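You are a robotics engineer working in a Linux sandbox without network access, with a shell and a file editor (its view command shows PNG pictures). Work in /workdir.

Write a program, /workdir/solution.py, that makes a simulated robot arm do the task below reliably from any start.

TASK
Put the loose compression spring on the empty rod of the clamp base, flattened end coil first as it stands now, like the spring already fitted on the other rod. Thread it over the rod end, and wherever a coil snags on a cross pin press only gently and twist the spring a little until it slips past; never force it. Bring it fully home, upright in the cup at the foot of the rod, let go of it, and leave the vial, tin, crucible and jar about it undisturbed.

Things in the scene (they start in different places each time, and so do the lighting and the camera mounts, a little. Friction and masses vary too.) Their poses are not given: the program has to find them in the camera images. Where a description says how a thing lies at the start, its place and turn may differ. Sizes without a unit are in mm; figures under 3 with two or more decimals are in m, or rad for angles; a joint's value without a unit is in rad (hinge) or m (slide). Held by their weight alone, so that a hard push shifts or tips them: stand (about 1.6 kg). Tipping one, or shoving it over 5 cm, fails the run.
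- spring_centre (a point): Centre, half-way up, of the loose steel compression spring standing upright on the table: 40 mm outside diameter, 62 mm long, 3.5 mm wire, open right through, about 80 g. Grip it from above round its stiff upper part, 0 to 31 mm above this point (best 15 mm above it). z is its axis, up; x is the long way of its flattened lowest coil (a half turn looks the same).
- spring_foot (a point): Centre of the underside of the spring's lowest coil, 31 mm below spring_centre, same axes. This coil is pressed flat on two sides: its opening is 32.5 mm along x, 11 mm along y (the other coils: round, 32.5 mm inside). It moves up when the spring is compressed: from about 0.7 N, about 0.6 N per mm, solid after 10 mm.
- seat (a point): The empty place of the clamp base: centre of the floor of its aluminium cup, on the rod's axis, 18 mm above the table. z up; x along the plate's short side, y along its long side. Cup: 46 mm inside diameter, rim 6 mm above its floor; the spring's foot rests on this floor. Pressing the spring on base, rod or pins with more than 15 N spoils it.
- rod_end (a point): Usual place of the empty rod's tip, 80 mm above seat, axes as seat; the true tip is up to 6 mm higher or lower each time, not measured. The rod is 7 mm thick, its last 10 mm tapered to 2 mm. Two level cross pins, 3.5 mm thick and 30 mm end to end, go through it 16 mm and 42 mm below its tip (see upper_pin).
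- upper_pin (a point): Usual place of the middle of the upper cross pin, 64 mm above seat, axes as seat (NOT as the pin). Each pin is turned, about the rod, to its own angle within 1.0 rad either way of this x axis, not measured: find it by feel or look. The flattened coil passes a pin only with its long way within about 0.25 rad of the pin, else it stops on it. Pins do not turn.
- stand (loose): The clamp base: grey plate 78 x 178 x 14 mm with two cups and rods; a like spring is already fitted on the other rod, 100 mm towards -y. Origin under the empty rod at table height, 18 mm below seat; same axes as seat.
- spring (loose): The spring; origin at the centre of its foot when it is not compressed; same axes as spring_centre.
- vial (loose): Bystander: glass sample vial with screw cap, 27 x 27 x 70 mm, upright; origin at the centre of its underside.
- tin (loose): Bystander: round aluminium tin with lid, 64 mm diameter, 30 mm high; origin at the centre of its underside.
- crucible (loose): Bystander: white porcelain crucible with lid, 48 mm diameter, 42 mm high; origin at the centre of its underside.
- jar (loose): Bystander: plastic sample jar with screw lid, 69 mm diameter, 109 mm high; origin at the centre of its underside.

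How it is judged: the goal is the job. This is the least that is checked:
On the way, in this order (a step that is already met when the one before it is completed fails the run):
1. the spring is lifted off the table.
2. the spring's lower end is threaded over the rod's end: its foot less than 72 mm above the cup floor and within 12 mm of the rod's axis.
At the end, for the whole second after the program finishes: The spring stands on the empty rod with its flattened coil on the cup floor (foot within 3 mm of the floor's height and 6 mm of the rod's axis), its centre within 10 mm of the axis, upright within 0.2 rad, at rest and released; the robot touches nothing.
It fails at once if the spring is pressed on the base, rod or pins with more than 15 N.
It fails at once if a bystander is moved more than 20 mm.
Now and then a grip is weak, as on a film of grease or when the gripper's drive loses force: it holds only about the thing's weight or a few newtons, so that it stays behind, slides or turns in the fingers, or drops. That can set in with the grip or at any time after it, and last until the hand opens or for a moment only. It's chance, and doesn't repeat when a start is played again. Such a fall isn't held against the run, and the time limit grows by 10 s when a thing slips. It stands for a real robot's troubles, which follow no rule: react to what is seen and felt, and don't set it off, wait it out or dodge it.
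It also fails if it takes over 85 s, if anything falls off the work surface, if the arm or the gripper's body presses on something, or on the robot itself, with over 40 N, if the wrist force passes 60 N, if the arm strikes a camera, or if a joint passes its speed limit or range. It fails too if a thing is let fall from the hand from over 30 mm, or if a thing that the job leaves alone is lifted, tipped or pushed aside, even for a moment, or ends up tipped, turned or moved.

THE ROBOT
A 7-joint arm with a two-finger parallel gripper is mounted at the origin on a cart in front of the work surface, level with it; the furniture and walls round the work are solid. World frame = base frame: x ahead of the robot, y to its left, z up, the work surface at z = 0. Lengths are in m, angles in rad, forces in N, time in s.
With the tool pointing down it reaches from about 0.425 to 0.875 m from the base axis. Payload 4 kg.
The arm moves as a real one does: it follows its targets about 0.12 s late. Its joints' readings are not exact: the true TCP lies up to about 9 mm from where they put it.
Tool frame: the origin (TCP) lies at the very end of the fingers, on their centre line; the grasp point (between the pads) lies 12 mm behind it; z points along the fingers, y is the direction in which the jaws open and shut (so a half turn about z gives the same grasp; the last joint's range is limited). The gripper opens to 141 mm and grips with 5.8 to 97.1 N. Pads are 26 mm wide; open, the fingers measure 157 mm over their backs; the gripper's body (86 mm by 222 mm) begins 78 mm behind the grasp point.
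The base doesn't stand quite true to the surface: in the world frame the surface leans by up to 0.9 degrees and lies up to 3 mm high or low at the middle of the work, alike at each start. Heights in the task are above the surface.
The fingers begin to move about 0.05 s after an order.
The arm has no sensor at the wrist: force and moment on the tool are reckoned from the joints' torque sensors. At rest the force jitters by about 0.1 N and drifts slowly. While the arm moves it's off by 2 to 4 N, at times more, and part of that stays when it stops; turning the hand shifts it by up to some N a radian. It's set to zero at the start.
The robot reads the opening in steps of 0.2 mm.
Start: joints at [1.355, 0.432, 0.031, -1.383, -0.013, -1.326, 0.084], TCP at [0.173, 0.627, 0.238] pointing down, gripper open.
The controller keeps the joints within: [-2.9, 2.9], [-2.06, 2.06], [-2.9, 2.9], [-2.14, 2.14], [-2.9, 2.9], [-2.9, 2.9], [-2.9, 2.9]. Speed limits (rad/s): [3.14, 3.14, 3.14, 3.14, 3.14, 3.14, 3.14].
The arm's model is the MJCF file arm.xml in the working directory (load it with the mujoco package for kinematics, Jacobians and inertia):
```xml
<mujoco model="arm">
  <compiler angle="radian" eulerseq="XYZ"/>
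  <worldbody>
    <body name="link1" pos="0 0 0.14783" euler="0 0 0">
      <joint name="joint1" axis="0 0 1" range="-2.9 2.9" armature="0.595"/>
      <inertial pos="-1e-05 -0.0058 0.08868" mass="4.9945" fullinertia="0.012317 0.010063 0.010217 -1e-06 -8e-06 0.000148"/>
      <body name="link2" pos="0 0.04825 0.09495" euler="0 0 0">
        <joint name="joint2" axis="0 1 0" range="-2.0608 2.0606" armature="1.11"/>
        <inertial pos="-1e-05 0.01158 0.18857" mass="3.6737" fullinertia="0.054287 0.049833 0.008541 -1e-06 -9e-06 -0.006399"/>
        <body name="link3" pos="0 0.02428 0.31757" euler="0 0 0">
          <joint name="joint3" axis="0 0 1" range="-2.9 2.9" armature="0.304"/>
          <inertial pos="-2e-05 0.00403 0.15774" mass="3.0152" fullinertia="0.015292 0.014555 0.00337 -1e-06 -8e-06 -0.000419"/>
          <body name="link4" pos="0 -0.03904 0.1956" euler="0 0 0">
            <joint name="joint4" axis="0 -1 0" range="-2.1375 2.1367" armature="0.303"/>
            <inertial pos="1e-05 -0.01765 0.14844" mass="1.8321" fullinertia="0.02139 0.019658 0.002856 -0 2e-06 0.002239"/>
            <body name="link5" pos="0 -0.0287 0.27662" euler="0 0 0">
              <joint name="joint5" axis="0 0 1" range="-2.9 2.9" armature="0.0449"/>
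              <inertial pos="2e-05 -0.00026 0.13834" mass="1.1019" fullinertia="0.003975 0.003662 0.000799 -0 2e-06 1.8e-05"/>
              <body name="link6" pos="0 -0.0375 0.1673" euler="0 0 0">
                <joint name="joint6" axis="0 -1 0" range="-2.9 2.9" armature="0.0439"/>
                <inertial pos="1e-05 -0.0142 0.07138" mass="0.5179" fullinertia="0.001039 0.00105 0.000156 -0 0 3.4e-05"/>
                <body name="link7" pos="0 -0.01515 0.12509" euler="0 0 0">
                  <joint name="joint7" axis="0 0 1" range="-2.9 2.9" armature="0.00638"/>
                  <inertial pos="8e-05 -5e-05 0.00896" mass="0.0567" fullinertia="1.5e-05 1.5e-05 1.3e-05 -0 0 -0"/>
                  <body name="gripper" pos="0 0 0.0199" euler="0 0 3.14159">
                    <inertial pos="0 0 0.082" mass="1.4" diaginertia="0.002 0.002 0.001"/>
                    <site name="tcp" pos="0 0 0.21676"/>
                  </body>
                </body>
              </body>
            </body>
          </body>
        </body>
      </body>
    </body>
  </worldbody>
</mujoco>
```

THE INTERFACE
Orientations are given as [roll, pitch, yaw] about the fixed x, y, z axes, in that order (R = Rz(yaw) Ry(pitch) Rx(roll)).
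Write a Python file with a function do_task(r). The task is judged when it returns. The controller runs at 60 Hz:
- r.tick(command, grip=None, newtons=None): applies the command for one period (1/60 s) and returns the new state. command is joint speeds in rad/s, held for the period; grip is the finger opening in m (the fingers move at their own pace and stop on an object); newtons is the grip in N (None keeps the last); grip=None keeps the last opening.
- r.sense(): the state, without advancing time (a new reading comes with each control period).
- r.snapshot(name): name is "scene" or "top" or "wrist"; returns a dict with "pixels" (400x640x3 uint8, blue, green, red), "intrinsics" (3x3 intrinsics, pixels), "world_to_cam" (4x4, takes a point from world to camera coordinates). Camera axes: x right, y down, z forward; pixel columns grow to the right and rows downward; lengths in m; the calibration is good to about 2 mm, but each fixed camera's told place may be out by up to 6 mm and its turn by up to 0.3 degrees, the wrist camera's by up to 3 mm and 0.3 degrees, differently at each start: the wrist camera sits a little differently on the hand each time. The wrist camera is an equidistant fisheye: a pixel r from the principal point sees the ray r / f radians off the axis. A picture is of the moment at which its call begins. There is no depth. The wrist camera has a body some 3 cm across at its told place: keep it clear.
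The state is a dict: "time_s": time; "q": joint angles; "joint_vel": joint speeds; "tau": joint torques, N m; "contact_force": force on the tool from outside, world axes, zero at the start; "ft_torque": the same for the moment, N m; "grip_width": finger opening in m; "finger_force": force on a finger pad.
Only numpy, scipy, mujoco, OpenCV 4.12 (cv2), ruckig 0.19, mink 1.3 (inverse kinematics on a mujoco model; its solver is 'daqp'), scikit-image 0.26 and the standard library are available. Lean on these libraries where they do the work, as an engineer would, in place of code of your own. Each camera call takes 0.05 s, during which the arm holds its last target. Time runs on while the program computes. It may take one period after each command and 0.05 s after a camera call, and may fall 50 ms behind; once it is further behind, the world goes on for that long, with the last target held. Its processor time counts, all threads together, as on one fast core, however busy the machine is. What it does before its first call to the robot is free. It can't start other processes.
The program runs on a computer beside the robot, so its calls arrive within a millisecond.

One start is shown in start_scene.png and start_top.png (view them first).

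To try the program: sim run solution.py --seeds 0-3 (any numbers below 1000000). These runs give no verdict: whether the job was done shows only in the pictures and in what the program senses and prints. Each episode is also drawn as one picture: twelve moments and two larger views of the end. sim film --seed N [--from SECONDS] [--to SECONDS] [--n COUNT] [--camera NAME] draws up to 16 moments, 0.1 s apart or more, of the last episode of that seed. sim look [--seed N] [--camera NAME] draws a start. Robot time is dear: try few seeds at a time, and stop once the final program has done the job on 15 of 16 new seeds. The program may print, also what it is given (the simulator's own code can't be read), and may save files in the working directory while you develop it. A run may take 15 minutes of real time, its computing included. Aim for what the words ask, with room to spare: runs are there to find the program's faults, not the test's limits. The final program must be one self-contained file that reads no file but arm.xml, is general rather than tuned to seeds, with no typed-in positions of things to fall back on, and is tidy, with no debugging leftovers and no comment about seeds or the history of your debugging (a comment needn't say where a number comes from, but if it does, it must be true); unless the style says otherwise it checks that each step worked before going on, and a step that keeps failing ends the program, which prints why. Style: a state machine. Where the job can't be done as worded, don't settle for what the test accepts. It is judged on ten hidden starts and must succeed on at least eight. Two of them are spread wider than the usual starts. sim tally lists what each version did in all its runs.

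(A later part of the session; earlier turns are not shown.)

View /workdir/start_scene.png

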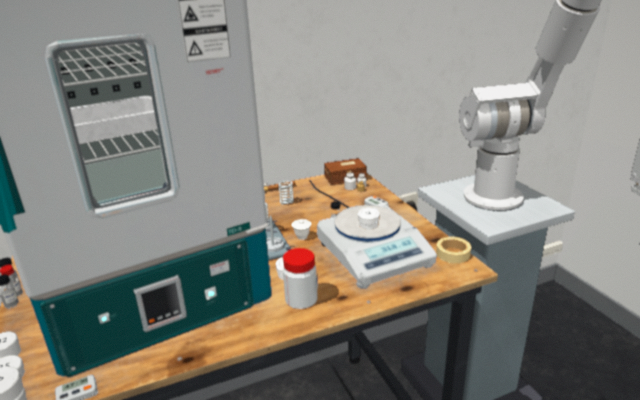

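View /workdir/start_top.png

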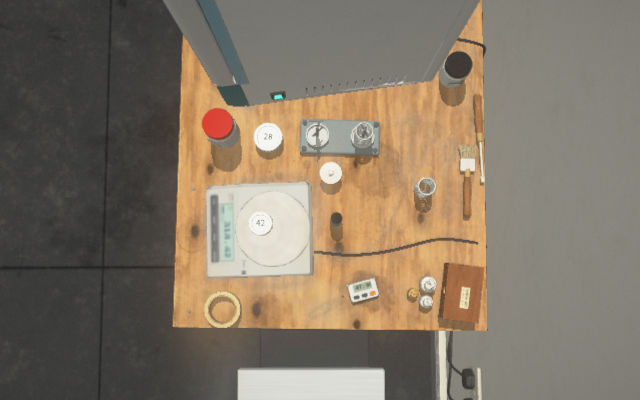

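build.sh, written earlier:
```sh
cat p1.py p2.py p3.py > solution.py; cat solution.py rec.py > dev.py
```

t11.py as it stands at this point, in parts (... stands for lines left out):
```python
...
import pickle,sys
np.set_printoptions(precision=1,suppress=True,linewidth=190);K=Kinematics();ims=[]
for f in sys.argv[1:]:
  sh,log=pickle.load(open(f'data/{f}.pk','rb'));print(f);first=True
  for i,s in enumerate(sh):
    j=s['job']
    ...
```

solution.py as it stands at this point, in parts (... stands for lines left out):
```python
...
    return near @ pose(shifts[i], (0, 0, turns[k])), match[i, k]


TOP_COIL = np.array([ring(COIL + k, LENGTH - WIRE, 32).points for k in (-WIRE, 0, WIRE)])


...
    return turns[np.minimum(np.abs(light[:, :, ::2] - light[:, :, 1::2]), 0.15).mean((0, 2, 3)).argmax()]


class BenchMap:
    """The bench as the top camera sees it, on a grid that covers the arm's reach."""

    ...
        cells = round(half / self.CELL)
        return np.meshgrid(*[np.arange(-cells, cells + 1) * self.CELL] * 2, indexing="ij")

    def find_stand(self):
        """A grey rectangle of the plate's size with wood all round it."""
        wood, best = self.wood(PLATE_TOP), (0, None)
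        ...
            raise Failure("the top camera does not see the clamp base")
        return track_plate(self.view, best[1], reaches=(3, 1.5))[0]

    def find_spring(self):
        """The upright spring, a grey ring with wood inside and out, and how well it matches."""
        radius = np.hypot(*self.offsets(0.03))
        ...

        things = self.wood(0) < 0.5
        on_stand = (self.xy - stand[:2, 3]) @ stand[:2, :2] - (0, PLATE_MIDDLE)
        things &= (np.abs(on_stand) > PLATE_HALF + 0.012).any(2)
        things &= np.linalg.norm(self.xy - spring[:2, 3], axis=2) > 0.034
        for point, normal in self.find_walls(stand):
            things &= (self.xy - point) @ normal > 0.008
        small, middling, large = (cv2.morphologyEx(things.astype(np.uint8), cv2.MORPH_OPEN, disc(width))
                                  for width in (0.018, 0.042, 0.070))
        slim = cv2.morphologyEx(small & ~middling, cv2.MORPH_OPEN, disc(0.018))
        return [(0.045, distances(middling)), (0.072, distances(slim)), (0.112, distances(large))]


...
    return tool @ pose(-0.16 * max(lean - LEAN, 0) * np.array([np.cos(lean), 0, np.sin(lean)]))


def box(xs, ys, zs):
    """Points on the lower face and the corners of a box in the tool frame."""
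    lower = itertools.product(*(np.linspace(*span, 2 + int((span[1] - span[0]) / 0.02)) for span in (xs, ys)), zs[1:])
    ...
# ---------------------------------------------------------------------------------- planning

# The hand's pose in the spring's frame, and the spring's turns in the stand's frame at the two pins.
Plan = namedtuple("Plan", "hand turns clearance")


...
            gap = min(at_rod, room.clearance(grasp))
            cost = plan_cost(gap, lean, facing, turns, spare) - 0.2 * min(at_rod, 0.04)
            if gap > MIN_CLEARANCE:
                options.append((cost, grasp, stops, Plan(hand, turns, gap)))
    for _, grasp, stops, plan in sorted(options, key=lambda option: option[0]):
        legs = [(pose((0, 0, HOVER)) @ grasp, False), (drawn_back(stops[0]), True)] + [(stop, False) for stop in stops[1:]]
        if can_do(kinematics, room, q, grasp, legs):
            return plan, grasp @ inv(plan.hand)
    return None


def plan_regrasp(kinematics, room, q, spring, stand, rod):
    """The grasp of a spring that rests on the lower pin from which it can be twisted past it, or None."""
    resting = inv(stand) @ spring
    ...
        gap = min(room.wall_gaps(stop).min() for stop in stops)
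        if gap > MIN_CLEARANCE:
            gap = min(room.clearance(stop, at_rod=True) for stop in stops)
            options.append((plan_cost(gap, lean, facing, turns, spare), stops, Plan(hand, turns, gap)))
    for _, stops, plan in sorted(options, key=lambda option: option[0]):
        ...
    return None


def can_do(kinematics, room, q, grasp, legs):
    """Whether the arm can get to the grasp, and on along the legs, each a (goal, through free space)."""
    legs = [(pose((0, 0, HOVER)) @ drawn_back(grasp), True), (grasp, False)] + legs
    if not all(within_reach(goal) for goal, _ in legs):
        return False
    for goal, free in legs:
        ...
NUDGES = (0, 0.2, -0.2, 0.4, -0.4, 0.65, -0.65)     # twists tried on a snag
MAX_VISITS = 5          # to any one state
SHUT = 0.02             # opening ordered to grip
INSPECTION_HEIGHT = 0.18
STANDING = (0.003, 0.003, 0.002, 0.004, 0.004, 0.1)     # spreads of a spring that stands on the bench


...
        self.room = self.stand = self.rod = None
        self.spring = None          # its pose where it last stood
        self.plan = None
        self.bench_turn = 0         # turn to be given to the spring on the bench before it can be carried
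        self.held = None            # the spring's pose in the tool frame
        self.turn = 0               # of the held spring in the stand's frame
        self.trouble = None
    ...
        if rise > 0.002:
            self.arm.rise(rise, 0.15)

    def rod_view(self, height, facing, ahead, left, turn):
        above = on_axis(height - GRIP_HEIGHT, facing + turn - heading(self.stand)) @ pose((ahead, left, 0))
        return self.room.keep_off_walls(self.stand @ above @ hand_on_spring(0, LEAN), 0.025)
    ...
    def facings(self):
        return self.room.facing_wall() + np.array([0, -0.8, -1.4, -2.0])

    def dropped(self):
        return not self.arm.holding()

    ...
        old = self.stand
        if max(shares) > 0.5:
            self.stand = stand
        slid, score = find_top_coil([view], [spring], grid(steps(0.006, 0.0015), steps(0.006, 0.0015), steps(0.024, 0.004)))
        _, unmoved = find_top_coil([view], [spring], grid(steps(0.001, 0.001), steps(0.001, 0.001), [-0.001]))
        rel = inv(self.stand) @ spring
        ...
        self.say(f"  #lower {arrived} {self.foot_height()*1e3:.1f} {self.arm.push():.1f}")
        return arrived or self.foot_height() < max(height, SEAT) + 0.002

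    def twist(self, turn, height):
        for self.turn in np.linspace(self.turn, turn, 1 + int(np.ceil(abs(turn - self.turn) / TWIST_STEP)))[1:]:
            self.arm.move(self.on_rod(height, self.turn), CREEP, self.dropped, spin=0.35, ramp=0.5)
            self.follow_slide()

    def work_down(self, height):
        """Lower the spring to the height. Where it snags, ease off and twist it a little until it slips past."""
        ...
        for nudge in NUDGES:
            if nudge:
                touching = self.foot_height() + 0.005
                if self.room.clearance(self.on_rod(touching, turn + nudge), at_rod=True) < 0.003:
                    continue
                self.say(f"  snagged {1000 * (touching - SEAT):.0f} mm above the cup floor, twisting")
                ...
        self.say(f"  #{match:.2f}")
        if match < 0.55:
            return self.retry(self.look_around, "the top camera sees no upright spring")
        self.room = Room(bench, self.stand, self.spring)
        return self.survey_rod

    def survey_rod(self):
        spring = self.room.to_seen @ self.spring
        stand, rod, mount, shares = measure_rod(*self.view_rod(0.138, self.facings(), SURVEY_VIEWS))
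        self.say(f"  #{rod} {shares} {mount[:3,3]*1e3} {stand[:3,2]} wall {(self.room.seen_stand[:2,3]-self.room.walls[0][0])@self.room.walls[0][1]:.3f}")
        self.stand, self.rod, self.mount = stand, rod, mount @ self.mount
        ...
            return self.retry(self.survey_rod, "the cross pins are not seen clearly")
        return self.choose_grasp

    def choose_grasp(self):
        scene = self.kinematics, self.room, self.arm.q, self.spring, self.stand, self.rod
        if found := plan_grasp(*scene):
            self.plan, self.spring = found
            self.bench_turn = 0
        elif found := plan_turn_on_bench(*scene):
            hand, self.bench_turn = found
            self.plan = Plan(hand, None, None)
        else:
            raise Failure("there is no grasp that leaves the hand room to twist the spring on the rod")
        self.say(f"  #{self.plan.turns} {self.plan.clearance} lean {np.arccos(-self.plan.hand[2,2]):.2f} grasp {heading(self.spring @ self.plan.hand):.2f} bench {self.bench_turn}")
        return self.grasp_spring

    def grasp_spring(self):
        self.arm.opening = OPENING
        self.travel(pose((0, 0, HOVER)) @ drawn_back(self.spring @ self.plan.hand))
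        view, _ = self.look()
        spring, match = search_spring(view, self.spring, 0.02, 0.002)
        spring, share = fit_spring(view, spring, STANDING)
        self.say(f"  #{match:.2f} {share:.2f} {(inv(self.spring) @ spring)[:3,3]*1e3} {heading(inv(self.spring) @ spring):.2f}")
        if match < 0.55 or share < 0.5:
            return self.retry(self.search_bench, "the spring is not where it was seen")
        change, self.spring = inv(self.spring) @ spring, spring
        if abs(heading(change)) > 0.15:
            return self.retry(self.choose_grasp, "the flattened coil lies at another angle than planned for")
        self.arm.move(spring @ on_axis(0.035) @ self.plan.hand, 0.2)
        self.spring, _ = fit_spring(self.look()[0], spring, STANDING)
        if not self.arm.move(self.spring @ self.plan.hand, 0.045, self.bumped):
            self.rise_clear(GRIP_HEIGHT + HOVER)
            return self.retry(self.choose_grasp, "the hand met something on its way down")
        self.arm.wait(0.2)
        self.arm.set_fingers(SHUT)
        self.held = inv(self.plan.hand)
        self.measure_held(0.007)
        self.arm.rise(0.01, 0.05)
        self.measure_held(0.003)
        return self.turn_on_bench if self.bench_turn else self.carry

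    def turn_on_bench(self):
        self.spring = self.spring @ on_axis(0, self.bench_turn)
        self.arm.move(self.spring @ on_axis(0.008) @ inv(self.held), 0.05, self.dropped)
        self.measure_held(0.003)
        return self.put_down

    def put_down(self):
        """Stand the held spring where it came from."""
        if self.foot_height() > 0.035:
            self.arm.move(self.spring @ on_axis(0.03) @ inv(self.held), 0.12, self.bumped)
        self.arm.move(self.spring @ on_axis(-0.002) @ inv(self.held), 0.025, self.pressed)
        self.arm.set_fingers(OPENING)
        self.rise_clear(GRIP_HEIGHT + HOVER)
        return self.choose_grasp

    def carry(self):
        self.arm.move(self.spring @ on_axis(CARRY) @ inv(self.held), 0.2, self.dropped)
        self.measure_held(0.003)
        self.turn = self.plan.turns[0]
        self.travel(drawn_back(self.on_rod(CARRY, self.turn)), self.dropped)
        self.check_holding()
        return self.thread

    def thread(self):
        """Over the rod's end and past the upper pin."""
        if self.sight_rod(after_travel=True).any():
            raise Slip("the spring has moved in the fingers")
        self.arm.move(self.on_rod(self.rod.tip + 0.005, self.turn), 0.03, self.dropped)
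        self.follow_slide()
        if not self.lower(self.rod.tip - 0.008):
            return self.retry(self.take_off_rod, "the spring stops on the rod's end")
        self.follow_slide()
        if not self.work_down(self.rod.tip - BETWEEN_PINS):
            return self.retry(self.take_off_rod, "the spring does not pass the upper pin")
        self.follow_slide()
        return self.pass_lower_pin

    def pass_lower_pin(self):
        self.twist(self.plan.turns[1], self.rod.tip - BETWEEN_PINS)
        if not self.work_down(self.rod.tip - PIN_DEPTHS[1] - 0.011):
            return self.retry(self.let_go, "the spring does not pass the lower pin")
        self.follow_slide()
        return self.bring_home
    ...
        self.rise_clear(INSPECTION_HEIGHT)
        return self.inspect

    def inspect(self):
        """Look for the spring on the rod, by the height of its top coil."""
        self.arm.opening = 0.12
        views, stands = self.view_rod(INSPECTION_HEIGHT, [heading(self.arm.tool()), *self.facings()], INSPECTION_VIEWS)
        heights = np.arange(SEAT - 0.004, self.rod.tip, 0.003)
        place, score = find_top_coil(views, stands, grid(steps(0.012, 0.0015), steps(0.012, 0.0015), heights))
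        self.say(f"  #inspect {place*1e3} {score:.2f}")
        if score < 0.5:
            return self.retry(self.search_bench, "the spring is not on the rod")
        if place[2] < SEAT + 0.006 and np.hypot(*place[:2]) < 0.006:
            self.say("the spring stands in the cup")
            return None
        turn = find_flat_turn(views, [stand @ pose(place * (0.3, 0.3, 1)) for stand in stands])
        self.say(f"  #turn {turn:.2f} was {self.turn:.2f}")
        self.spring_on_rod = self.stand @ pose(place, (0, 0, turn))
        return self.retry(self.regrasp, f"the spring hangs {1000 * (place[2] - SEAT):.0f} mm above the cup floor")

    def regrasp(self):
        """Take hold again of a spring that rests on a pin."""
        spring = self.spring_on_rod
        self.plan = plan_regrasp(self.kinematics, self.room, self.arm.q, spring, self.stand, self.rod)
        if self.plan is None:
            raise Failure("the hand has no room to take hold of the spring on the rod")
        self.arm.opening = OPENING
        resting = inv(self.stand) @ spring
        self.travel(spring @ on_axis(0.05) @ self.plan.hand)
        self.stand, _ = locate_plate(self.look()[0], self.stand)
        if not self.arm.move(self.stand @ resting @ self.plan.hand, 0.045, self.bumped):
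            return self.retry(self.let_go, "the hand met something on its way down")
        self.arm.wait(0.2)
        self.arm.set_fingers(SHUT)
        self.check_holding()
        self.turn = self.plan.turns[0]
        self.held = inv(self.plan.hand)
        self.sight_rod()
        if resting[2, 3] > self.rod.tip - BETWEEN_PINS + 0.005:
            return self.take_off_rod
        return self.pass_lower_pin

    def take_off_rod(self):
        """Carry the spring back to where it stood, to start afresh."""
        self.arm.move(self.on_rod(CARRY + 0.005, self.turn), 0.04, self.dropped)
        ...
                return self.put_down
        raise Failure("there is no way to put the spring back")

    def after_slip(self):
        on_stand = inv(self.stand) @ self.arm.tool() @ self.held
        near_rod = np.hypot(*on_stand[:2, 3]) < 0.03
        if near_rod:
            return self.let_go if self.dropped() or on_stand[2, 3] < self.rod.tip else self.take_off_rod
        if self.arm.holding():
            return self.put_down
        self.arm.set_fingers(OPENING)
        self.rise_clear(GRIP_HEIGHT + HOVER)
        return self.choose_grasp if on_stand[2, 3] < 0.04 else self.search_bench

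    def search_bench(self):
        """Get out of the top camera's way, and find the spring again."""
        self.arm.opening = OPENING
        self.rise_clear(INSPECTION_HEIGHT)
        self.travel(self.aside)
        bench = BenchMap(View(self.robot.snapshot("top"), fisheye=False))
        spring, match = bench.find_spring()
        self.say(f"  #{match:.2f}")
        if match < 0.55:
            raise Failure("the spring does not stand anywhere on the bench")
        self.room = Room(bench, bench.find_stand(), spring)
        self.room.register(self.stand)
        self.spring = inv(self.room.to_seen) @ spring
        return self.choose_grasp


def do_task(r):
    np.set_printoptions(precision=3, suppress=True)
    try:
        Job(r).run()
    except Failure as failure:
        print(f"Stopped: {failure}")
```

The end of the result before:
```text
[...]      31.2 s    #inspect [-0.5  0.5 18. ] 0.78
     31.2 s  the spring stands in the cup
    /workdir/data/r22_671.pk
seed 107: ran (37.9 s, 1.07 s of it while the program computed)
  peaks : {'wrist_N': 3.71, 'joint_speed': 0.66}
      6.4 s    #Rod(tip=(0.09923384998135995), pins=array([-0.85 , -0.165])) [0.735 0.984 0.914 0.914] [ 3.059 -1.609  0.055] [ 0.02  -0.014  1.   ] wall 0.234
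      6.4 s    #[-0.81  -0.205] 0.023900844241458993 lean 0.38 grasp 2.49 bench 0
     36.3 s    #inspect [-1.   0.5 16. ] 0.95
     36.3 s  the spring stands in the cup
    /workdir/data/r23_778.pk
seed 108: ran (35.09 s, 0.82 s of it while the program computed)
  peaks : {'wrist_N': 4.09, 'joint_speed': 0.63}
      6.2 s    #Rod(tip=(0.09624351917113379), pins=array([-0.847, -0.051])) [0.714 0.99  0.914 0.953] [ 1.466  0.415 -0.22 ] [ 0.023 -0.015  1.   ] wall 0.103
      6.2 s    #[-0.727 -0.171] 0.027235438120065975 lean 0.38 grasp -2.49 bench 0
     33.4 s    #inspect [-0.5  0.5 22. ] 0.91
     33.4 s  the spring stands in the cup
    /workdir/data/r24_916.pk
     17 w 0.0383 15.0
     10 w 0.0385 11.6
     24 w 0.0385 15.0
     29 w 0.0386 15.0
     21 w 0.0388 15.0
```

```bash
cd /workdir; cat > t12.py <<'E'
exec(open('solution.py').read())
import pickle,sys,time
np.set_printoptions(precision=3,suppress=True,linewidth=190)
def load(f):
    sh,log=pickle.load(open(f'data/{f}.pk','rb'));w=[s for s in sh if s['n']=='wrist'][-3:];V=[View(s,True) for s in w]
    for v,s in zip(V,w):v.from_world=s['job']['mount']@v.from_world
    return sh,w,V,[locate_plate(v,s['job']['stand'])[0] for v,s in zip(V,w)],Rod(*w[0]['job']['rod'])
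def scores(V,S,P):
    # P: top centre xyz, tilt rotvec xy
    R=Rotation.from_rotvec(np.c_[P[:,3:],np.zeros(len(P))]).as_matrix()
    pts=np.einsum('nij,abj->nabi',R,TOP_COIL-(0,0,LENGTH-WIRE))+P[:,None,None,:3];o=0
    for v,s in zip(V,S):
        i,c,u=np.moveaxis(v.sample(v.light,v.pixels(v.from_world@s,pts)),1,0);o=o+(np.clip(c-i,-.025,.025)+np.clip(c-u,-.025,.025)).mean(1)/.05
    return o/len(V)
ims=[];rng=np.random.default_rng(0)
for f in('r12_786','r13_649'):
    sh,w,V,S,rod=load(f);t=time.process_time();print(rod)
    G=grid(steps(.046,.002),steps(.046,.002),np.arange(rod.tip-.045,rod.tip-.008,.005));G=G[np.hypot(G[:,0],G[:,1])<.047];r=np.hypot(G[:,0],G[:,1])+1e-9;a=np.arcsin(r/.06)
    P=np.c_[G[:,:2],G[:,2]+.06*np.cos(a),-G[:,1]/r*a,G[:,0]/r*a];sc=scores(V,S,P);print(len(P),sc.max())
    for sp in(1,1,.5,.5):
        top=P[np.argsort(-sc)[:20]];P=np.r_[top,np.repeat(top,40,0)+rng.normal(size=(800,5))*sp*[.001,.001,.003,.08,.08]];sc=scores(V,S,P)
    b=P[sc.argmax()];T=pose(b[:3],(*b[3:],0))@on_axis(-LENGTH+WIRE);print(b,sc.max(),T[:3,3],time.process_time()-t)
    for v,s,st in zip(V,w,S):
        c=v.pixels(v.from_world@st@T,np.array([0,0,.03]))
        if f=='r13_649':c=v.pixels(v.from_world@st,np.array([0,.1,.02]))
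        x0,y0=(c-50).astype(int);im=cv2.resize(s['pixels'][y0:y0+100,x0:x0+100],None,fx=6,fy=6,interpolation=cv2.INTER_CUBIC)
        for z in(LENGTH-WIRE,WIRE):
          for u in v.pixels(v.from_world@st@T,ring(COIL,z).points):cv2.circle(im,tuple(int(k) for k in(u-[x0,y0]+.5)*6),2,(0,0,255),-1)
        ims.append(im)
cv2.imwrite('m.png',np.vstack([np.hstack(ims[:3]),np.hstack(ims[3:])]))
E
OMP_NUM_THREADS=1 python t12.py
```

View /workdir/m.png

```text
Rod(tip=np.float64(0.09714813964112409), pins=array([-0.537,  0.337]))
13928 0.9630146
[-0.01   0.026  0.111 -0.486 -0.184] 0.97981 [ 0.001 -0.002  0.058] 1.1961740640000003
Rod(tip=np.float64(0.09823610811642589), pins=array([0.579, 0.747]))
13928 0.22859885
[-0.013 -0.001  0.114 -0.055 -0.301] 0.4122589 [ 0.005 -0.004  0.056] 0.943647833
```

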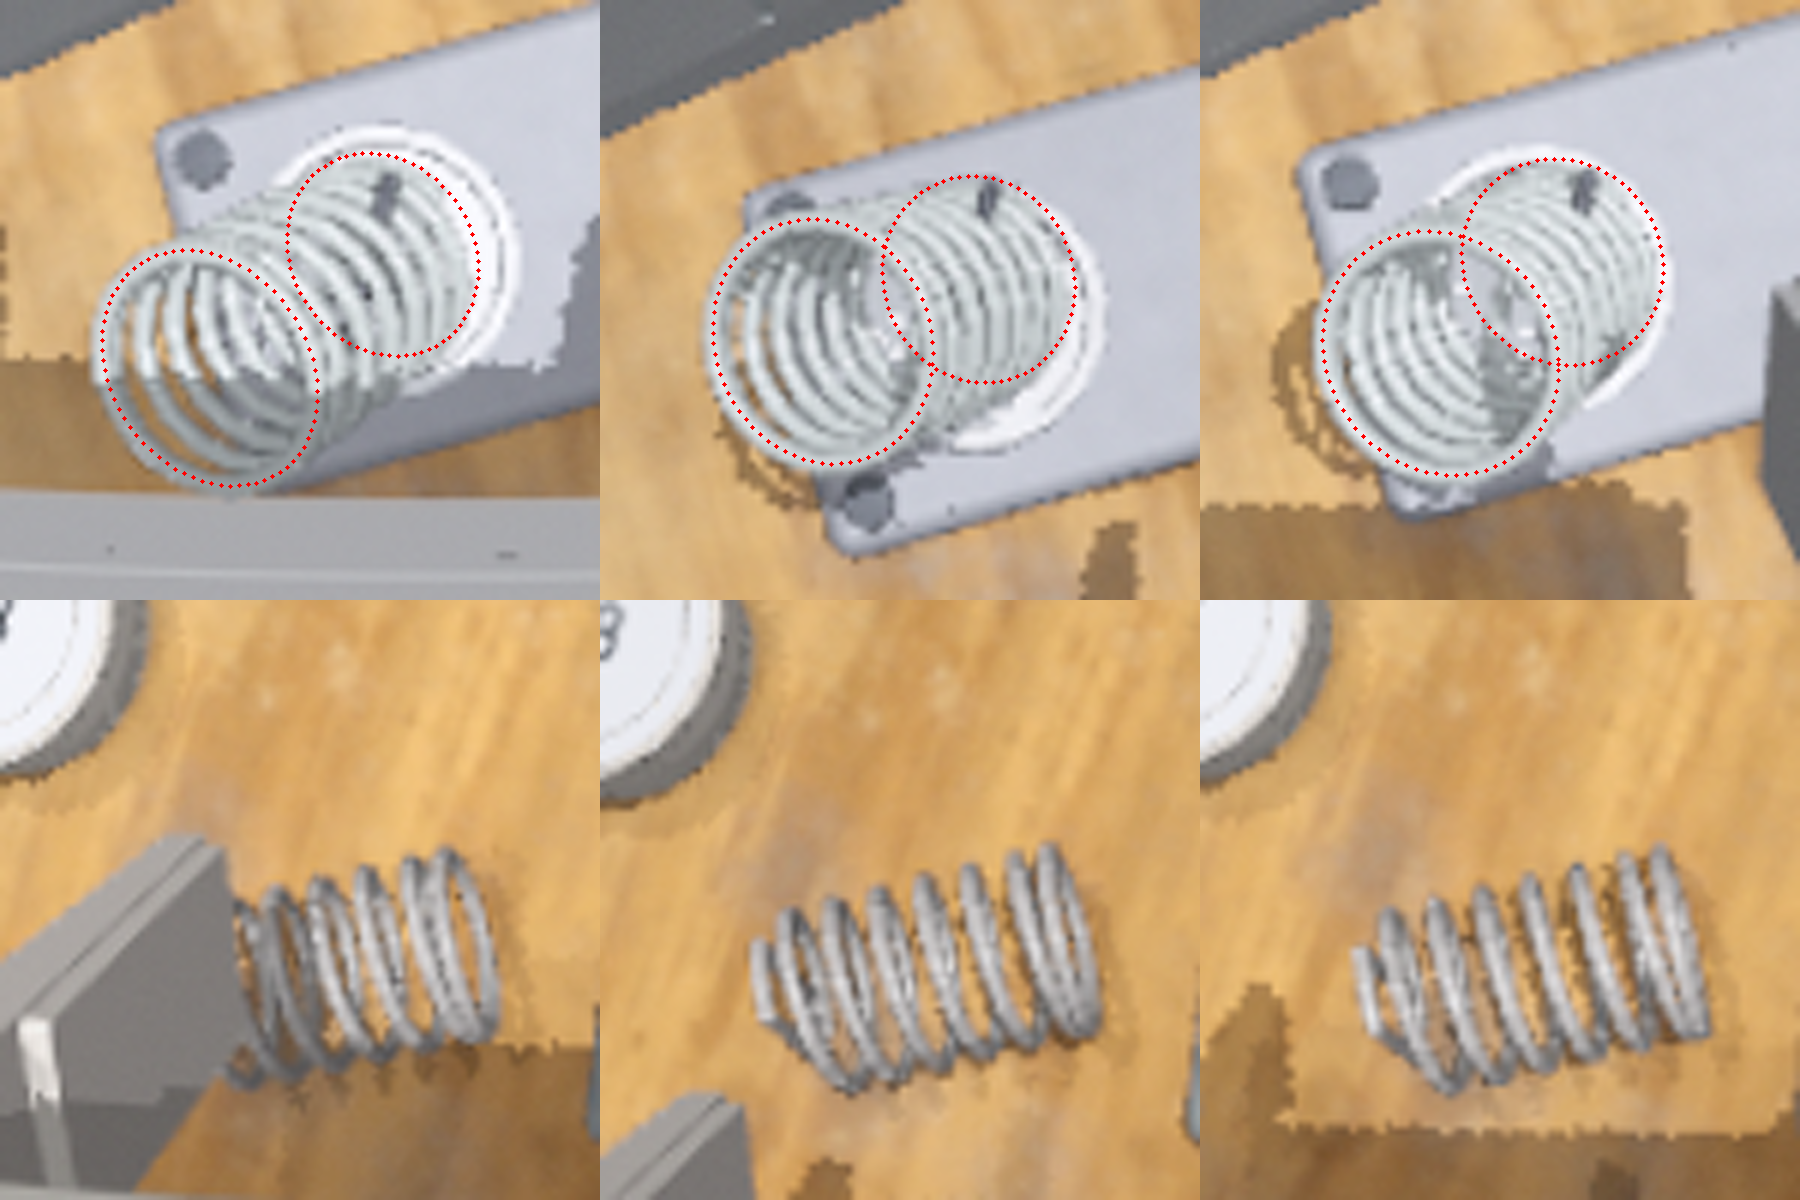

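```bash
cd /workdir; python - <<'E'
s=open('p1.py').read()
a=s.index("TOP_COIL = ");b=s.index("class BenchMap:")
s=s[:a]+'''TOP_COIL = np.array([ring(COIL + k, 0, 32).points for k in (-WIRE, 0, WIRE)])


def find_top_coil(views, frames, guesses, rounds=3):
    """The spring whose top coil all the views see best as a ridge of brightness, and a score of up to 1.

    This works on any ground. Each view has its own frame; the result and the guesses are in that frame.
    A guess is the foot's place and the spring's tilt about x and y.
    """
    def scores(rows):
        tilts = Rotation.from_rotvec(np.c_[rows[:, 3:], np.zeros(len(rows))]).as_matrix()
        points = (TOP_COIL + (0, 0, LENGTH - WIRE)) @ tilts.transpose(0, 2, 1)[:, None] + rows[:, None, None, :3]
        light = np.array([view.sample(view.light, view.pixels(view.from_world @ frame, points))
                          for view, frame in zip(views, frames)])
        return np.clip((light[:, :, 1:2] - light[:, :, ::2]) / 0.025, -1, 1).mean((0, 2, 3))

    rng = np.random.default_rng(0)
    score = scores(guesses)
    for _ in range(rounds):
        best = guesses[np.argsort(-score)[:10]]
        guesses = np.r_[best, np.repeat(best, 15, 0) + rng.normal(size=(150, 5)) * (0.0005, 0.0005, 0.0015, 0.005, 0.005)]
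        score = scores(guesses)
    best = guesses[score.argmax()]
    return pose(best[:3], (*best[3:], 0)), score.max()


def upright_guesses(sideways, heights):
    return np.pad(grid(sideways, sideways, heights), ((0, 0), (0, 2)))


def hanging_guesses(rod):
    """The spring resting on either pin, leaning any way."""
    tilts = grid(steps(0.8, 0.033), steps(0.8, 0.033), [0])[:, :2]
    tilts = tilts[np.linalg.norm(tilts, axis=1) < 0.8]
    return np.concatenate([np.c_[np.tile((0, 0, rod.tip - depth + k), (len(tilts), 1)), tilts]
                           for depth in PIN_DEPTHS for k in (-0.002, 0.003)])


def find_flat_turn(view, spring):
    """The turn of the spring at which the flattened coil's straight sides lie on edges."""
    turns = steps(np.pi / 2, 0.05)
    strips = np.array([grid(steps(0.013, 0.001), np.array([BAR, -BAR]) + k, [WIRE])
                       for k in (-0.0027, -0.0008, 0.0027, 0.0008)])
    turned = np.array([apply(on_axis(0, turn), strips) for turn in turns])
    light = view.sample(view.light, view.pixels(view.from_world @ spring, turned))
    contrast = np.minimum(np.abs(light[:, ::2] - light[:, 1::2]), 0.15).mean((1, 2))
    return turns[(contrast - 0.008 * np.abs(turns)).argmax()]


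def lying(place):
    """The pose of a spring on its side, its middle above the origin of place and its top towards x."""
    return place @ pose((0, 0, COIL + WIRE), (0, np.pi / 2, 0)) @ on_axis(-LENGTH / 2)


def fit_lying(views, place):
    """Refine the place of a lying spring. Of its two ends, only the top shows a whole round coil."""
    shifts = grid(steps(0.014, 0.001), steps(0.014, 0.001), [0])
    spring = lying(np.eye(4))
    top = ring(COIL, LENGTH - WIRE, 48)
    flanks = grid([0], [-1, 1], np.arange(0.008, LENGTH, 0.003))
    found = []
    for turn in np.add.outer((0, np.pi), steps(0.21, 0.07)).ravel():
        score = 0
        for view in views:
            from_place = view.from_world @ place @ on_axis(0, turn)
            rays = top.points - inv(from_place @ spring)[:3, 3]
            arc = top.points[(top.out * rays).sum(1) * rays[:, 2] < 0]      # the half that borders on the bench
            for inside, outside in ((arc, arc + (0, 0, 0.0035)), (flanks * (1, 0.017, 1), flanks * (1, 0.023, 1))):
                wood = [view.sample(view.wood, view.pixels(from_place, apply(spring, points) + shifts[:, None])).mean(1)
                        for points in (inside, outside)]
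                score += (wood[1] - wood[0]) / (2 * len(views))
        found.append((score.max(), place @ on_axis(0, turn) @ pose(shifts[score.argmax()])))
    return max(found, key=lambda pair: pair[0])[::-1]


'''+s[b:]
a=s.index("    def find_stand(self)");b=s.index("    def find_spring(self)")
s=s[:a]+'''    def find_rectangle(self, wood, half):
        """The pose of the rectangle that best has no wood inside it and wood all round it, and its score."""
        best = (None, -1)
        dx, dy = self.offsets(np.hypot(*half) + 0.012)
        for turn in np.arange(-np.pi / 2, np.pi / 2, 0.07):
            c, s = np.cos(turn), np.sin(turn)
            beyond = np.maximum(np.abs(c * dx + s * dy) - half[0], np.abs(c * dy - s * dx) - half[1])
            inside, border = beyond < 0, (beyond > 0) & (beyond < 0.01)
            score = cv2.filter2D(wood, -1, (border / border.sum() - inside / inside.sum()).astype(np.float32))
            cell = np.unravel_index(score.argmax(), self.SHAPE)
            if score[cell] > best[1]:
                best = pose((*self.xy[cell], 0), (0, 0, turn)), score[cell]
        return best

    def find_stand(self):
        plate, score = self.find_rectangle(self.wood(PLATE_TOP), PLATE_HALF)
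        if score < 0.5:
            raise Failure("the top camera does not see the clamp base")
        return track_plate(self.view, plate @ pose((0, -PLATE_MIDDLE, 0)), reaches=(3, 1.5))[0]

    def find_fallen(self, before, stood):
        """The place of a lying spring, as what is new since the map before, and its score."""
        was_wood = np.maximum(before.wood(COIL), np.linalg.norm(self.xy - stood[:2, 3], axis=2) < 0.034)
        return self.find_rectangle(1 - np.maximum(was_wood - self.wood(COIL), 0), (LENGTH / 2, COIL + WIRE))

'''+s[b:]
s=s.replace("""        things &= (np.abs(on_stand) > PLATE_HALF + 0.012).any(2)
        things &= np.linalg.norm(self.xy - spring[:2, 3], axis=2) > 0.034""","""        things &= (np.abs(on_stand) > PLATE_HALF + 0.012).any(2)
        things &= np.linalg.norm(self.xy - spring[:2, 3], axis=2) > 0.036""")
s=s.replace("        return [(0.045, distances(middling)), (0.072, distances(slim)), (0.112, distances(large))]","""        plate = (np.abs(on_stand) < PLATE_HALF).all(2)
        return [(PLATE_TOP, distances(plate)), (0.045, distances(middling)), (0.072, distances(slim)),
                (0.112, distances(large))]""")
open('p1.py','w').write(s)

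s=open('p2.py').read()
a=s.index("def plan_regrasp");b=s.index("def can_do")
s=s[:a]+'''def plan_regrasp(kinematics, room, q, stand, rod, hanging, turn):
    """The plan to grasp a spring that hangs on a pin, set it upright and twist it past the lower pin, or None."""
    options = []
    for (turns, spare), lean, facing in itertools.product(pin_turns(rod._replace(pins=(turn, rod.pins[1]))),
                                                          (*LEANS, 0.18), room.facing_wall() + HEADINGS):
        turns[0] = turn
        hand = hand_on_spring(facing - heading(stand) - turns.mean(), lean)
        stops = [stand @ spring @ hand for spring in (hanging @ on_axis(0, turn), on_axis(hanging[2, 3], turn),
                                                      on_axis(hanging[2, 3], turns[1]), on_axis(SEAT, turns[1]))]
        if min(room.wall_gaps(stop).min() for stop in stops[:2]) > MIN_CLEARANCE:
            gaps = [room.clearance(stop, at_rod=True) for stop in stops]
            if min(gaps[:2]) > MIN_CLEARANCE:       # a twist that is cut short can go on with another grasp
                options.append((plan_cost(min(gaps), lean, facing, turns, spare), stops, Plan(hand, turns)))
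    for _, stops, plan in sorted(options, key=lambda option: option[0]):
        if can_do(kinematics, room, q, [(backed_off(stops[0]), True)] + [(stop, False) for stop in stops]):
            return plan
    return None


def plan_shift(kinematics, room, q, spring, hands, goals):
    """The roomiest hand on the spring and goal for moving it on the bench, or None."""
    options = []
    for hand in hands:
        if (gap := room.clearance(spring @ hand)) > MIN_CLEARANCE:
            options += [(min(gap, room.clearance(goal @ hand)), hand, goal) for goal in goals]
    for gap, hand, goal in sorted(options, key=lambda option: -option[0]):
        legs = [(raised(spring @ hand), True), (spring @ hand, False), (raised(spring @ hand), False),
                (raised(goal @ hand), True), (goal @ hand, False)]
        if gap > MIN_CLEARANCE and can_do(kinematics, room, q, legs):
            return hand, goal
    return None


def plan_turn_on_bench(kinematics, room, q, spring, stand, rod):
    """A shift that turns the spring where it stands, after which there is a plan; or None."""
    hands = [hand_on_spring(facing, lean) for lean in LEANS[:2] for facing in HEADINGS]
    for turn in (0.6, -0.6, 1.1, -1.1, np.pi / 2):
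        turned = spring @ on_axis(0, turn)
        if plan_grasp(kinematics, room, q, turned, stand, rod):
            if shift := plan_shift(kinematics, room, q, spring, hands, [turned]):
                return shift
    return None


def plan_stand_up(kinematics, room, q, place, free_spot):
    """A shift that stands a lying spring on the free spot, or else lays it there so that it can be; or None."""
    def hands(leans):
        return [pose((-0.004, 0, 0)) @ hand_on_spring(turn, sign * lean)
                for lean in leans for turn, sign in ((0, 1), (np.pi, -1))]

    spots = [free_spot @ on_axis(0, turn) for turn in HEADINGS[::2]]
    slanting = hands((0.75, 0.9))
    if shift := plan_shift(kinematics, room, q, lying(place), slanting, spots):
        return shift
    handy = [lying(spot) for spot in spots if plan_shift(kinematics, room, q, lying(spot), slanting, spots)]
    return plan_shift(kinematics, room, q, lying(place), hands((1.2, np.pi / 2, np.pi - 1.2)), handy)


'''+s[b:]
a=s.index("def can_do");b=s.index("    if not all(within_reach")
s=s[:a]+'''def can_do(kinematics, room, q, legs):
    """Whether the arm can go along the legs, each a goal and whether it is reached through free space."""
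'''+s[b:]
s=s.replace('''        legs = [(pose((0, 0, HOVER)) @ grasp, False), (drawn_back(stops[0]), True)] + [(stop, False) for stop in stops[1:]]
        if can_do(kinematics, room, q, grasp, legs):''','''        legs = [(raised(drawn_back(grasp)), True), (grasp, False), (raised(grasp), False), (drawn_back(stops[0]), True)]
        if can_do(kinematics, room, q, legs + [(stop, False) for stop in stops[1:]]):''')
s=s.replace('"hand turns clearance"','"hand turns"').replace("Plan(hand, turns, gap)","Plan(hand, turns)")
s=s.replace('''def box(xs''','''def raised(tool):
    """The pose straight above, from which the fingers and a spring in them clear all that stands on the bench."""
    return pose((0, 0, HOVER - apply(tool, GRASP_POINT)[2])) @ tool


def backed_off(tool):
    return pose((0, 0, 0.03)) @ tool @ pose((0, 0, -0.03))


def box(xs''',1)
import re
s=re.sub(r"HOVER = 0.100 .*","HOVER = 0.16                                # height of the grasp point in transit",s)
open('p2.py','w').write(s)

s=open('p3.py').read()
a=s.index("    def rod_view(");b=s.index("    def dropped(")
s=s[:a]+'''    def view_from(self, place, height, spots):
        """Yield pictures of a place on the bench from the spots, facing the first way that is within reach."""
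        def viewpoint(facing, ahead, left, turn):
            above = on_axis(height - GRIP_HEIGHT, facing + turn - heading(place())) @ pose((ahead, left, 0))
            return self.room.keep_off_walls(place() @ above @ hand_on_spring(0, LEAN), 0.025)

        def reachable(facing):
            q = self.arm.q
            for spot in spots:
                path = self.kinematics.route(q, viewpoint(facing, *spot), self.room)
                if path is None or abs(path[-1, 3]) > 2.07:     # leave the elbow some room
                    return False
                q = path[-1]
            return True

        self.arm.opening = WIDE
        facing = next(filter(reachable, self.room.facing_wall() + np.array([0, -0.8, -1.4, -2.0, -2.7])), None)
        if facing is None:
            raise Failure("the wrist camera cannot be brought there")
        for spot in spots:
            self.travel(viewpoint(facing, *spot))
            yield self.look()[0]

    def view_rod(self, height, spots):
        """Pictures of the rod, and the stand's pose in each."""
        views, stands = [], []
        for view in self.view_from(lambda: self.stand, height, spots):
            stand, share = locate_plate(view, self.stand)
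            if share > 0.2:
                views.append(view)
                stands.append(stand)
                self.stand = stand
                self.room.register(stand)
        if len(views) < 2:
            raise Failure("the wrist camera does not see the clamp base")
        return views, stands

'''+s[b:]
s=s.replace("self.view_rod(0.138, self.facings(), SURVEY_VIEWS)","self.view_rod(SURVEY_HEIGHT, SURVEY_VIEWS)")
a=s.index("        slid, score = find_top_coil");b=s.index("        rel = inv")
s=s[:a]+'''        moved, score = find_top_coil([view], [spring], upright_guesses(steps(0.006, 0.0015), steps(0.024, 0.004)), 2)
        _, unmoved = find_top_coil([view], [spring], upright_guesses(steps(0.001, 0.0005), steps(0.004, 0.002)), 0)
        slid = moved[:3, 3]
'''+s[b:]
s=s.replace('''        for self.turn in np.linspace(self.turn, turn, 1 + int(np.ceil(abs(turn - self.turn) / TWIST_STEP)))[1:]:
            self.arm.move(self.on_rod(height, self.turn), CREEP, self.dropped, spin=0.35, ramp=0.5)
            self.follow_slide()
''','''        """Twist the spring on the rod. Returns False if the hand runs out of room on the way."""
        for step in np.linspace(self.turn, turn, 1 + int(np.ceil(abs(turn - self.turn) / TWIST_STEP)))[1:]:
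            if not self.has_room(height, step):
                return False
            self.arm.move(self.on_rod(height, step), CREEP, self.dropped, spin=0.35, ramp=0.5)
            self.turn = step
            self.follow_slide()
        return True
''').replace('''    def twist(self''','''    def has_room(self, height, turn):
        self.room.register(self.stand)
        return self.room.clearance(self.on_rod(height, turn), at_rod=True) > 0.002

    def twist(self''').replace("if self.room.clearance(self.on_rod(touching, turn + nudge), at_rod=True) < 0.003:","if not self.has_room(touching, turn + nudge):")
a=s.index("    def choose_grasp");b=s.index("    def carry")
s=s[:a]+'''    def choose_grasp(self):
        scene = self.kinematics, self.room, self.arm.q, self.spring, self.stand, self.rod
        if found := plan_grasp(*scene):
            self.plan, self.spring = found
            self.say(f"  #{self.plan.turns} lean {np.arccos(-self.plan.hand[2,2]):.2f} grasp {heading(self.spring @ self.plan.hand):.2f}")
            return self.grasp_spring
        self.shift = plan_turn_on_bench(*scene)
        if self.shift is None:
            raise Failure("there is no grasp that leaves the hand room to twist the spring on the rod")
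        return self.retry(self.shift_spring, "the spring must first be turned on the bench")

    def close_in_on_spring(self, hand):
        """Measure the standing spring from above and bring the open fingers near it. False if it is not there."""
        self.travel(raised(drawn_back(self.spring @ hand)))
        view, _ = self.look()
        spring, match = search_spring(view, self.spring, 0.02, 0.002)
        spring, share = fit_spring(view, spring, STANDING)
        self.say(f"  #{match:.2f} {share:.2f} {(inv(self.spring) @ spring)[:3,3]*1e3} {heading(inv(self.spring) @ spring):.2f}")
        if match < 0.55 or share < 0.5:
            self.trouble = "the spring is not where it was seen"
            return self.search_bench
        change, self.spring = inv(self.spring) @ spring, spring
        if abs(heading(change)) > 0.15:
            self.trouble = "the flattened coil lies at another angle than planned for"
            return self.choose_grasp
        self.arm.move(spring @ on_axis(0.035) @ hand, 0.2)
        self.spring, _ = fit_spring(self.look()[0], spring, STANDING)
        return None

    def grip(self, spring, hand):
        """Go the last way to the spring and close the fingers on it."""
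        self.held = inv(hand)
        if not self.arm.move(spring @ hand, 0.045, self.bumped):
            raise Slip("the hand met something on its way to the spring")
        self.arm.wait(0.2)
        self.arm.set_fingers(SHUT)
        self.check_holding()

    def grasp_spring(self):
        self.arm.opening = OPENING
        if instead := self.close_in_on_spring(self.plan.hand):
            return self.retry(instead, self.trouble)
        self.grip(self.spring, self.plan.hand)
        self.measure_held(0.007)
        self.arm.rise(0.01, 0.05)
        self.measure_held(0.003)
        return self.carry

    def shift_spring(self):
        """Move the spring on the bench: turn it, stand it up, or lay it where it can be stood up."""
        hand, goal = self.shift
        self.arm.opening = OPENING
        if not is_upright(self.spring):
            self.travel(raised(self.spring @ hand))
            self.arm.move(pose((0, 0, 0.04)) @ self.spring @ hand, 0.2, self.bumped)
        elif instead := self.close_in_on_spring(hand):
            return self.retry(instead, self.trouble)
        self.grip(self.spring, hand)
        self.arm.move(raised(self.spring @ hand), 0.2, self.dropped)
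        self.check_holding()
        self.spring = goal
        self.travel(raised(goal @ hand), self.dropped)
        self.check_holding()
        return self.put_down

    def put_down(self):
        """Set the held spring gently on the bench."""
        down = self.spring @ inv(self.held)
        if self.arm.tool()[2, 3] > down[2, 3] + 0.035:
            self.arm.move(pose((0, 0, 0.03)) @ down, 0.15, self.bumped)
        self.arm.move(pose((0, 0, -0.003)) @ down, 0.025, self.pressed)
        self.arm.set_fingers(OPENING)
        self.rise_clear(HOVER)
        if is_upright(self.spring):
            return self.choose_grasp
        self.fallen = self.spring @ inv(lying(np.eye(4)))
        return self.view_fallen

'''+s[b:]
s=s.replace('''        self.twist(self.plan.turns[1], self.rod.tip - BETWEEN_PINS)
''','''        if not self.twist(self.plan.turns[1], self.rod.tip - BETWEEN_PINS):
            self.lower(self.rod.tip - PIN_DEPTHS[1])
            return self.retry(self.let_go, "the hand has no room to twist the spring further")
''')
a=s.index("    def inspect");b=s.index("    def take_off_rod")
s=s[:a]+'''    def inspect(self):
        """Look for the spring on the rod, by where its top coil is."""
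        views, stands = self.view_rod(INSPECTION_HEIGHT, INSPECTION_VIEWS)
        spring, score = find_top_coil(views, stands, upright_guesses(steps(0.005, 0.001), np.arange(SEAT - 0.003, self.rod.tip, 0.003)))
        self.say(f"  #inspect {spring[:3,3]*1e3} {score:.2f}")
        if score > 0.55 and spring[2, 3] < SEAT + 0.008:
            self.say("the spring stands in the cup")
            return None
        self.hanging, score = max((spring, score), find_top_coil(views, stands, hanging_guesses(self.rod)), key=lambda f: f[1])
        self.say(f"  #hanging {self.hanging[:3,3]*1e3} {self.hanging[:2,2]} {score:.2f}")
        if score < 0.55:
            return self.retry(self.search_bench, "the spring is not on the rod")
        return self.retry(self.regrasp, f"the spring hangs {1000 * (self.hanging[2, 3] - SEAT):.0f} mm above the cup floor")

    def regrasp(self):
        """Take hold again of a spring that hangs on a pin, and set it upright."""
        plan = plan_regrasp(self.kinematics, self.room, self.arm.q, self.stand, self.rod, self.hanging, self.turn)
        if plan is None:
            raise Failure("the hand has no room to take hold of the spring on the rod")
        spring, height = self.hanging @ on_axis(0, self.turn), self.hanging[2, 3]
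        self.arm.opening = OPENING
        self.travel(backed_off(self.stand @ spring @ plan.hand))
        self.grip(self.stand @ spring, plan.hand)
        self.arm.move(self.on_rod(height + 0.002, self.turn), CREEP, self.dropped, spin=0.35)
        self.sight_rod(after_travel=True)
        if height > self.rod.tip - BETWEEN_PINS + 0.005:
            return self.take_off_rod
        view, tool = self.look(0)
        turned = find_flat_turn(view, tool @ self.held)
        self.say(f"  #turned {turned:.2f} from {self.turn:.2f}")
        self.held = self.held @ on_axis(0, turned)
        self.turn += turned
        self.plan = Plan(plan.hand, (self.turn, self.turn + wrap(plan.turns[1] - self.turn, np.pi)))
        return self.pass_lower_pin

'''+s[b:]
a=s.index("    def after_slip");b=s.index("def do_task")
s=s[:a]+'''    def after_slip(self):
        foot = (inv(self.stand) @ self.arm.tool() @ self.held)[:3, 3]
        if np.hypot(*foot[:2]) < 0.04:
            return self.take_off_rod if self.arm.holding() and foot[2] > self.rod.tip else self.let_go
        if self.arm.holding():
            return self.put_down
        self.arm.set_fingers(OPENING)
        self.rise_clear(HOVER)
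        return self.choose_grasp if foot[2] < 0.015 and is_upright(self.spring) else self.search_bench

    def search_bench(self):
        """Get out of the top camera's way, and find the spring again."""
        self.travel(self.aside)
        bench = BenchMap(View(self.robot.snapshot("top"), fisheye=False))
        spring, match = bench.find_spring()
        fallen, score = bench.find_fallen(*self.first_sight)
        self.say(f"  #{match:.2f} {score:.2f} {fallen[:2,3]}")
        standing = match > 0.6
        if not standing and score < 0.3:
            raise Failure("the spring is nowhere to be seen")
        self.room = Room(bench, bench.find_stand(), spring if standing else fallen)
        self.room.register(self.stand)
        if standing:
            self.spring = inv(self.room.to_seen) @ spring
            return self.choose_grasp
        self.fallen = inv(self.room.to_seen) @ fallen
        return self.retry(self.view_fallen, "the spring has fallen over")

    def view_fallen(self):
        self.fallen, score = fit_lying(list(self.view_from(lambda: self.fallen, SURVEY_HEIGHT, FALLEN_VIEWS)), self.fallen)
        self.say(f"  #{score:.2f} {self.fallen[:3,3]} {heading(self.fallen):.2f}")
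        if score < 0.4:
            return self.retry(self.search_bench, "the fallen spring is not where it was seen")
        self.spring = lying(self.fallen)
        free_spot = inv(self.room.to_seen) @ self.first_sight[1]
        self.shift = plan_stand_up(self.kinematics, self.room, self.arm.q, self.fallen, free_spot)
        if self.shift is None:
            raise Failure("the hand has no room to pick up the fallen spring")
        return self.shift_spring


'''+s[b:]
s=s.replace("        self.room = Room(bench, self.stand, self.spring)\n","        self.first_sight = bench, self.spring\n        self.room = Room(bench, self.stand, self.spring)\n")
s=s.replace("        self.bench_turn = 0         # turn to be given to the spring on the bench before it can be carried\n","        self.shift = None           # the hand on the spring and the goal, for a move on the bench\n        self.hanging = None         # the pose in the stand's frame of a spring that hangs on a pin\n        self.fallen = None          # the place of a spring that lies on the bench\n        self.first_sight = None     # the bench and the spring at the start\n")
s=s.replace("INSPECTION_HEIGHT = 0.18\n","WIDE = 0.14             # opening that frees the wrist camera's view\nSURVEY_HEIGHT, INSPECTION_HEIGHT = 0.138, 0.18      # of the grasp point\n").replace("GENTLE = ","FALLEN_VIEWS = [(-0.09, 0.015, 0), (-0.02, 0.07, 0), (-0.02, -0.04, 0)]\nGENTLE = ",1)
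open('p3.py','w').write(s)
s=open('p1.py').read()
s=s.replace("def wrap(",'''def is_upright(transform):
    return transform[2, 2] > 0.9


def wrap(''',1)
open('p1.py','w').write(s)
E
sh build.sh; cat > t13.py <<'E'
exec(open('solution.py').read())
import pickle,sys,time,glob
np.set_printoptions(precision=3,suppress=True,linewidth=190);K=Kinematics()
def load(f):
    sh,log=pickle.load(open(f,'rb'));w=[s for s in sh if s['n']=='wrist'][-3:];V=[View(s,True) for s in w]
    for v,s in zip(V,w):v.from_world=s['job']['mount']@v.from_world
    return sh,w,V,[locate_plate(v,s['job']['stand'])[0] for v,s in zip(V,w)],Rod(*w[0]['job']['rod'])
rng=np.random.default_rng(0);q0=np.array([-0.16,0.31,-0.04,-1.84,0.14,-0.62,-0.29])
for f in sorted(glob.glob('data/r1[1-9]_*')+glob.glob('data/r2[0-4]_*')):
    sh,w,V,S,rod=load(f);t=time.process_time()
    sp,sc=find_top_coil(V,S,upright_guesses(steps(0.005, 0.001), np.arange(SEAT - 0.003, rod.tip, 0.003)));t1=time.process_time();h,sc2=find_top_coil(V,S,hanging_guesses(rod))
    b=BenchMap(View(sh[0],False));st=b.find_stand();s0=b.find_spring()[0];room=Room(b,st,s0);ok=''
    for k in range(6):
        p=rng.uniform(-1,1,2);a=rng.choice([-.5,.5]);ok+='y' if plan_regrasp(K,room,q0,st,Rod(.098,p),pose((0,0,.058),(a*np.cos(p[1]),a*np.sin(p[1]),0)),p[0]) else 'n'
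    ok+=' '
    t2=time.process_time()
    for k in range(4):
        u=rng.uniform(0,.6);xy=s0[:2,3]*(1-u)+st[:2,3]*u+rng.normal(size=2)*.01;r=plan_stand_up(K,room,q0,pose((*xy,0),(0,0,rng.uniform(-3,3))),s0);ok+='n' if r is None else 'U' if is_upright(r[1]) else 'L'
    print(f,sp[:3,3]*1e3,round(sc,2),h[:3,3]*1e3,h[:2,2],round(sc2,2),round(t1-t,2),ok,round((time.process_time()-t2)/4,1))
sh,w,V,S,rod=load('data/r13_649.pk');b0=BenchMap(View(sh[0],False));b=BenchMap(View(sh[-1],False));fl,sc=b.find_fallen(b0,b0.find_spring()[0]);print(fl[:3,3],heading(fl),sc)
pl=S[1]@inv(b.find_stand())@fl;t=time.process_time();p,sc=fit_lying(V[1:],pl);print(p[:3,3],heading(p),sc,time.process_time()-t)
E
OMP_NUM_THREADS=1 python t13.py
```

```text
data/r11_599.pk [ 0.879 -1.153 17.609] 0.84 [-0.2   -0.114 53.899] [-0.041  0.082] 0.24 0.15 yyyyyy nnnn 0.0
data/r12_786.pk [-1.267 -3.425 61.324] 0.29 [ 0.102  0.343 56.386] [-0.162  0.426] 0.98 0.21 yyyyyy LLLL 0.3
data/r13_649.pk [ 0.895 -3.367 55.321] 0.37 [ 0.449  0.942 58.538] [-0.215 -0.035] 0.39 0.15 yyyyyy nnUn 0.0
data/r14_10.pk [-0.204  0.117 19.755] 0.85 [ 0.204  0.311 62.863] [-0.043 -0.03 ] 0.35 0.18 yyyyyy nnnn 0.0
data/r15_923.pk [-0.489 -0.637 17.618] 0.9 [ 0.181 -0.756 48.167] [-0.006 -0.051] 0.33 0.14 yyyyyy nnnn 0.0
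data/r16_861.pk [-1.157  0.729 20.94 ] 0.72 [-0.649 -0.349 58.444] [-0.031 -0.031] 0.35 0.21 yyyyyy nLnL 0.1
data/r17_119.pk [-1.742 -0.247 19.323] 0.97 [-0.463  0.545 57.746] [-0.194  0.137] 0.46 0.18 nyyyyy LLUL 0.2
data/r18_912.pk [-0.342 -0.346 19.296] 0.91 [ 0.342 -0.571 63.195] [-0.006 -0.057] 0.27 0.2 yyyyyy nnnn 0.0
data/r19_740.pk [-1.282 -0.486 18.634] 0.75 [ 0.283 -0.004 52.322] [-0.026 -0.054] 0.38 0.16 yyyyyy LUnL 0.1
data/r20_954.pk [-1.129  0.714 18.715] 0.71 [-0.33   0.485 65.738] [-0.013 -0.058] 0.31 0.23 yyyyyy nnnn 0.0
data/r21_831.pk [-1.062 -0.782 18.167] 0.81 [-0.364  0.313 57.114] [-0.071 -0.056] 0.29 0.17 yyyyny nLnn 0.2
data/r22_671.pk [-0.83  -0.137 15.561] 0.79 [ 0.058  0.198 52.407] [-0.082 -0.16 ] 0.3 0.25 yyyyyy nnnn 0.0
data/r23_778.pk [-1.697  0.665 16.082] 0.96 [ 0.001  0.138 51.754] [-0.045 -0.036] 0.25 0.22 yyyyyy nnnn 0.0
data/r24_916.pk [-1.112  1.191 21.527] 0.91 [-0.387 -1.15  50.781] [ 0.057 -0.014] 0.35 0.18 yyyyyy LLLn 0.1
[ 0.638 -0.036  0.   ] -1.010796326794896 0.42829457
[ 0.636 -0.017 -0.008] -1.0004949590824075 0.7553656 0.40935031600000116
```

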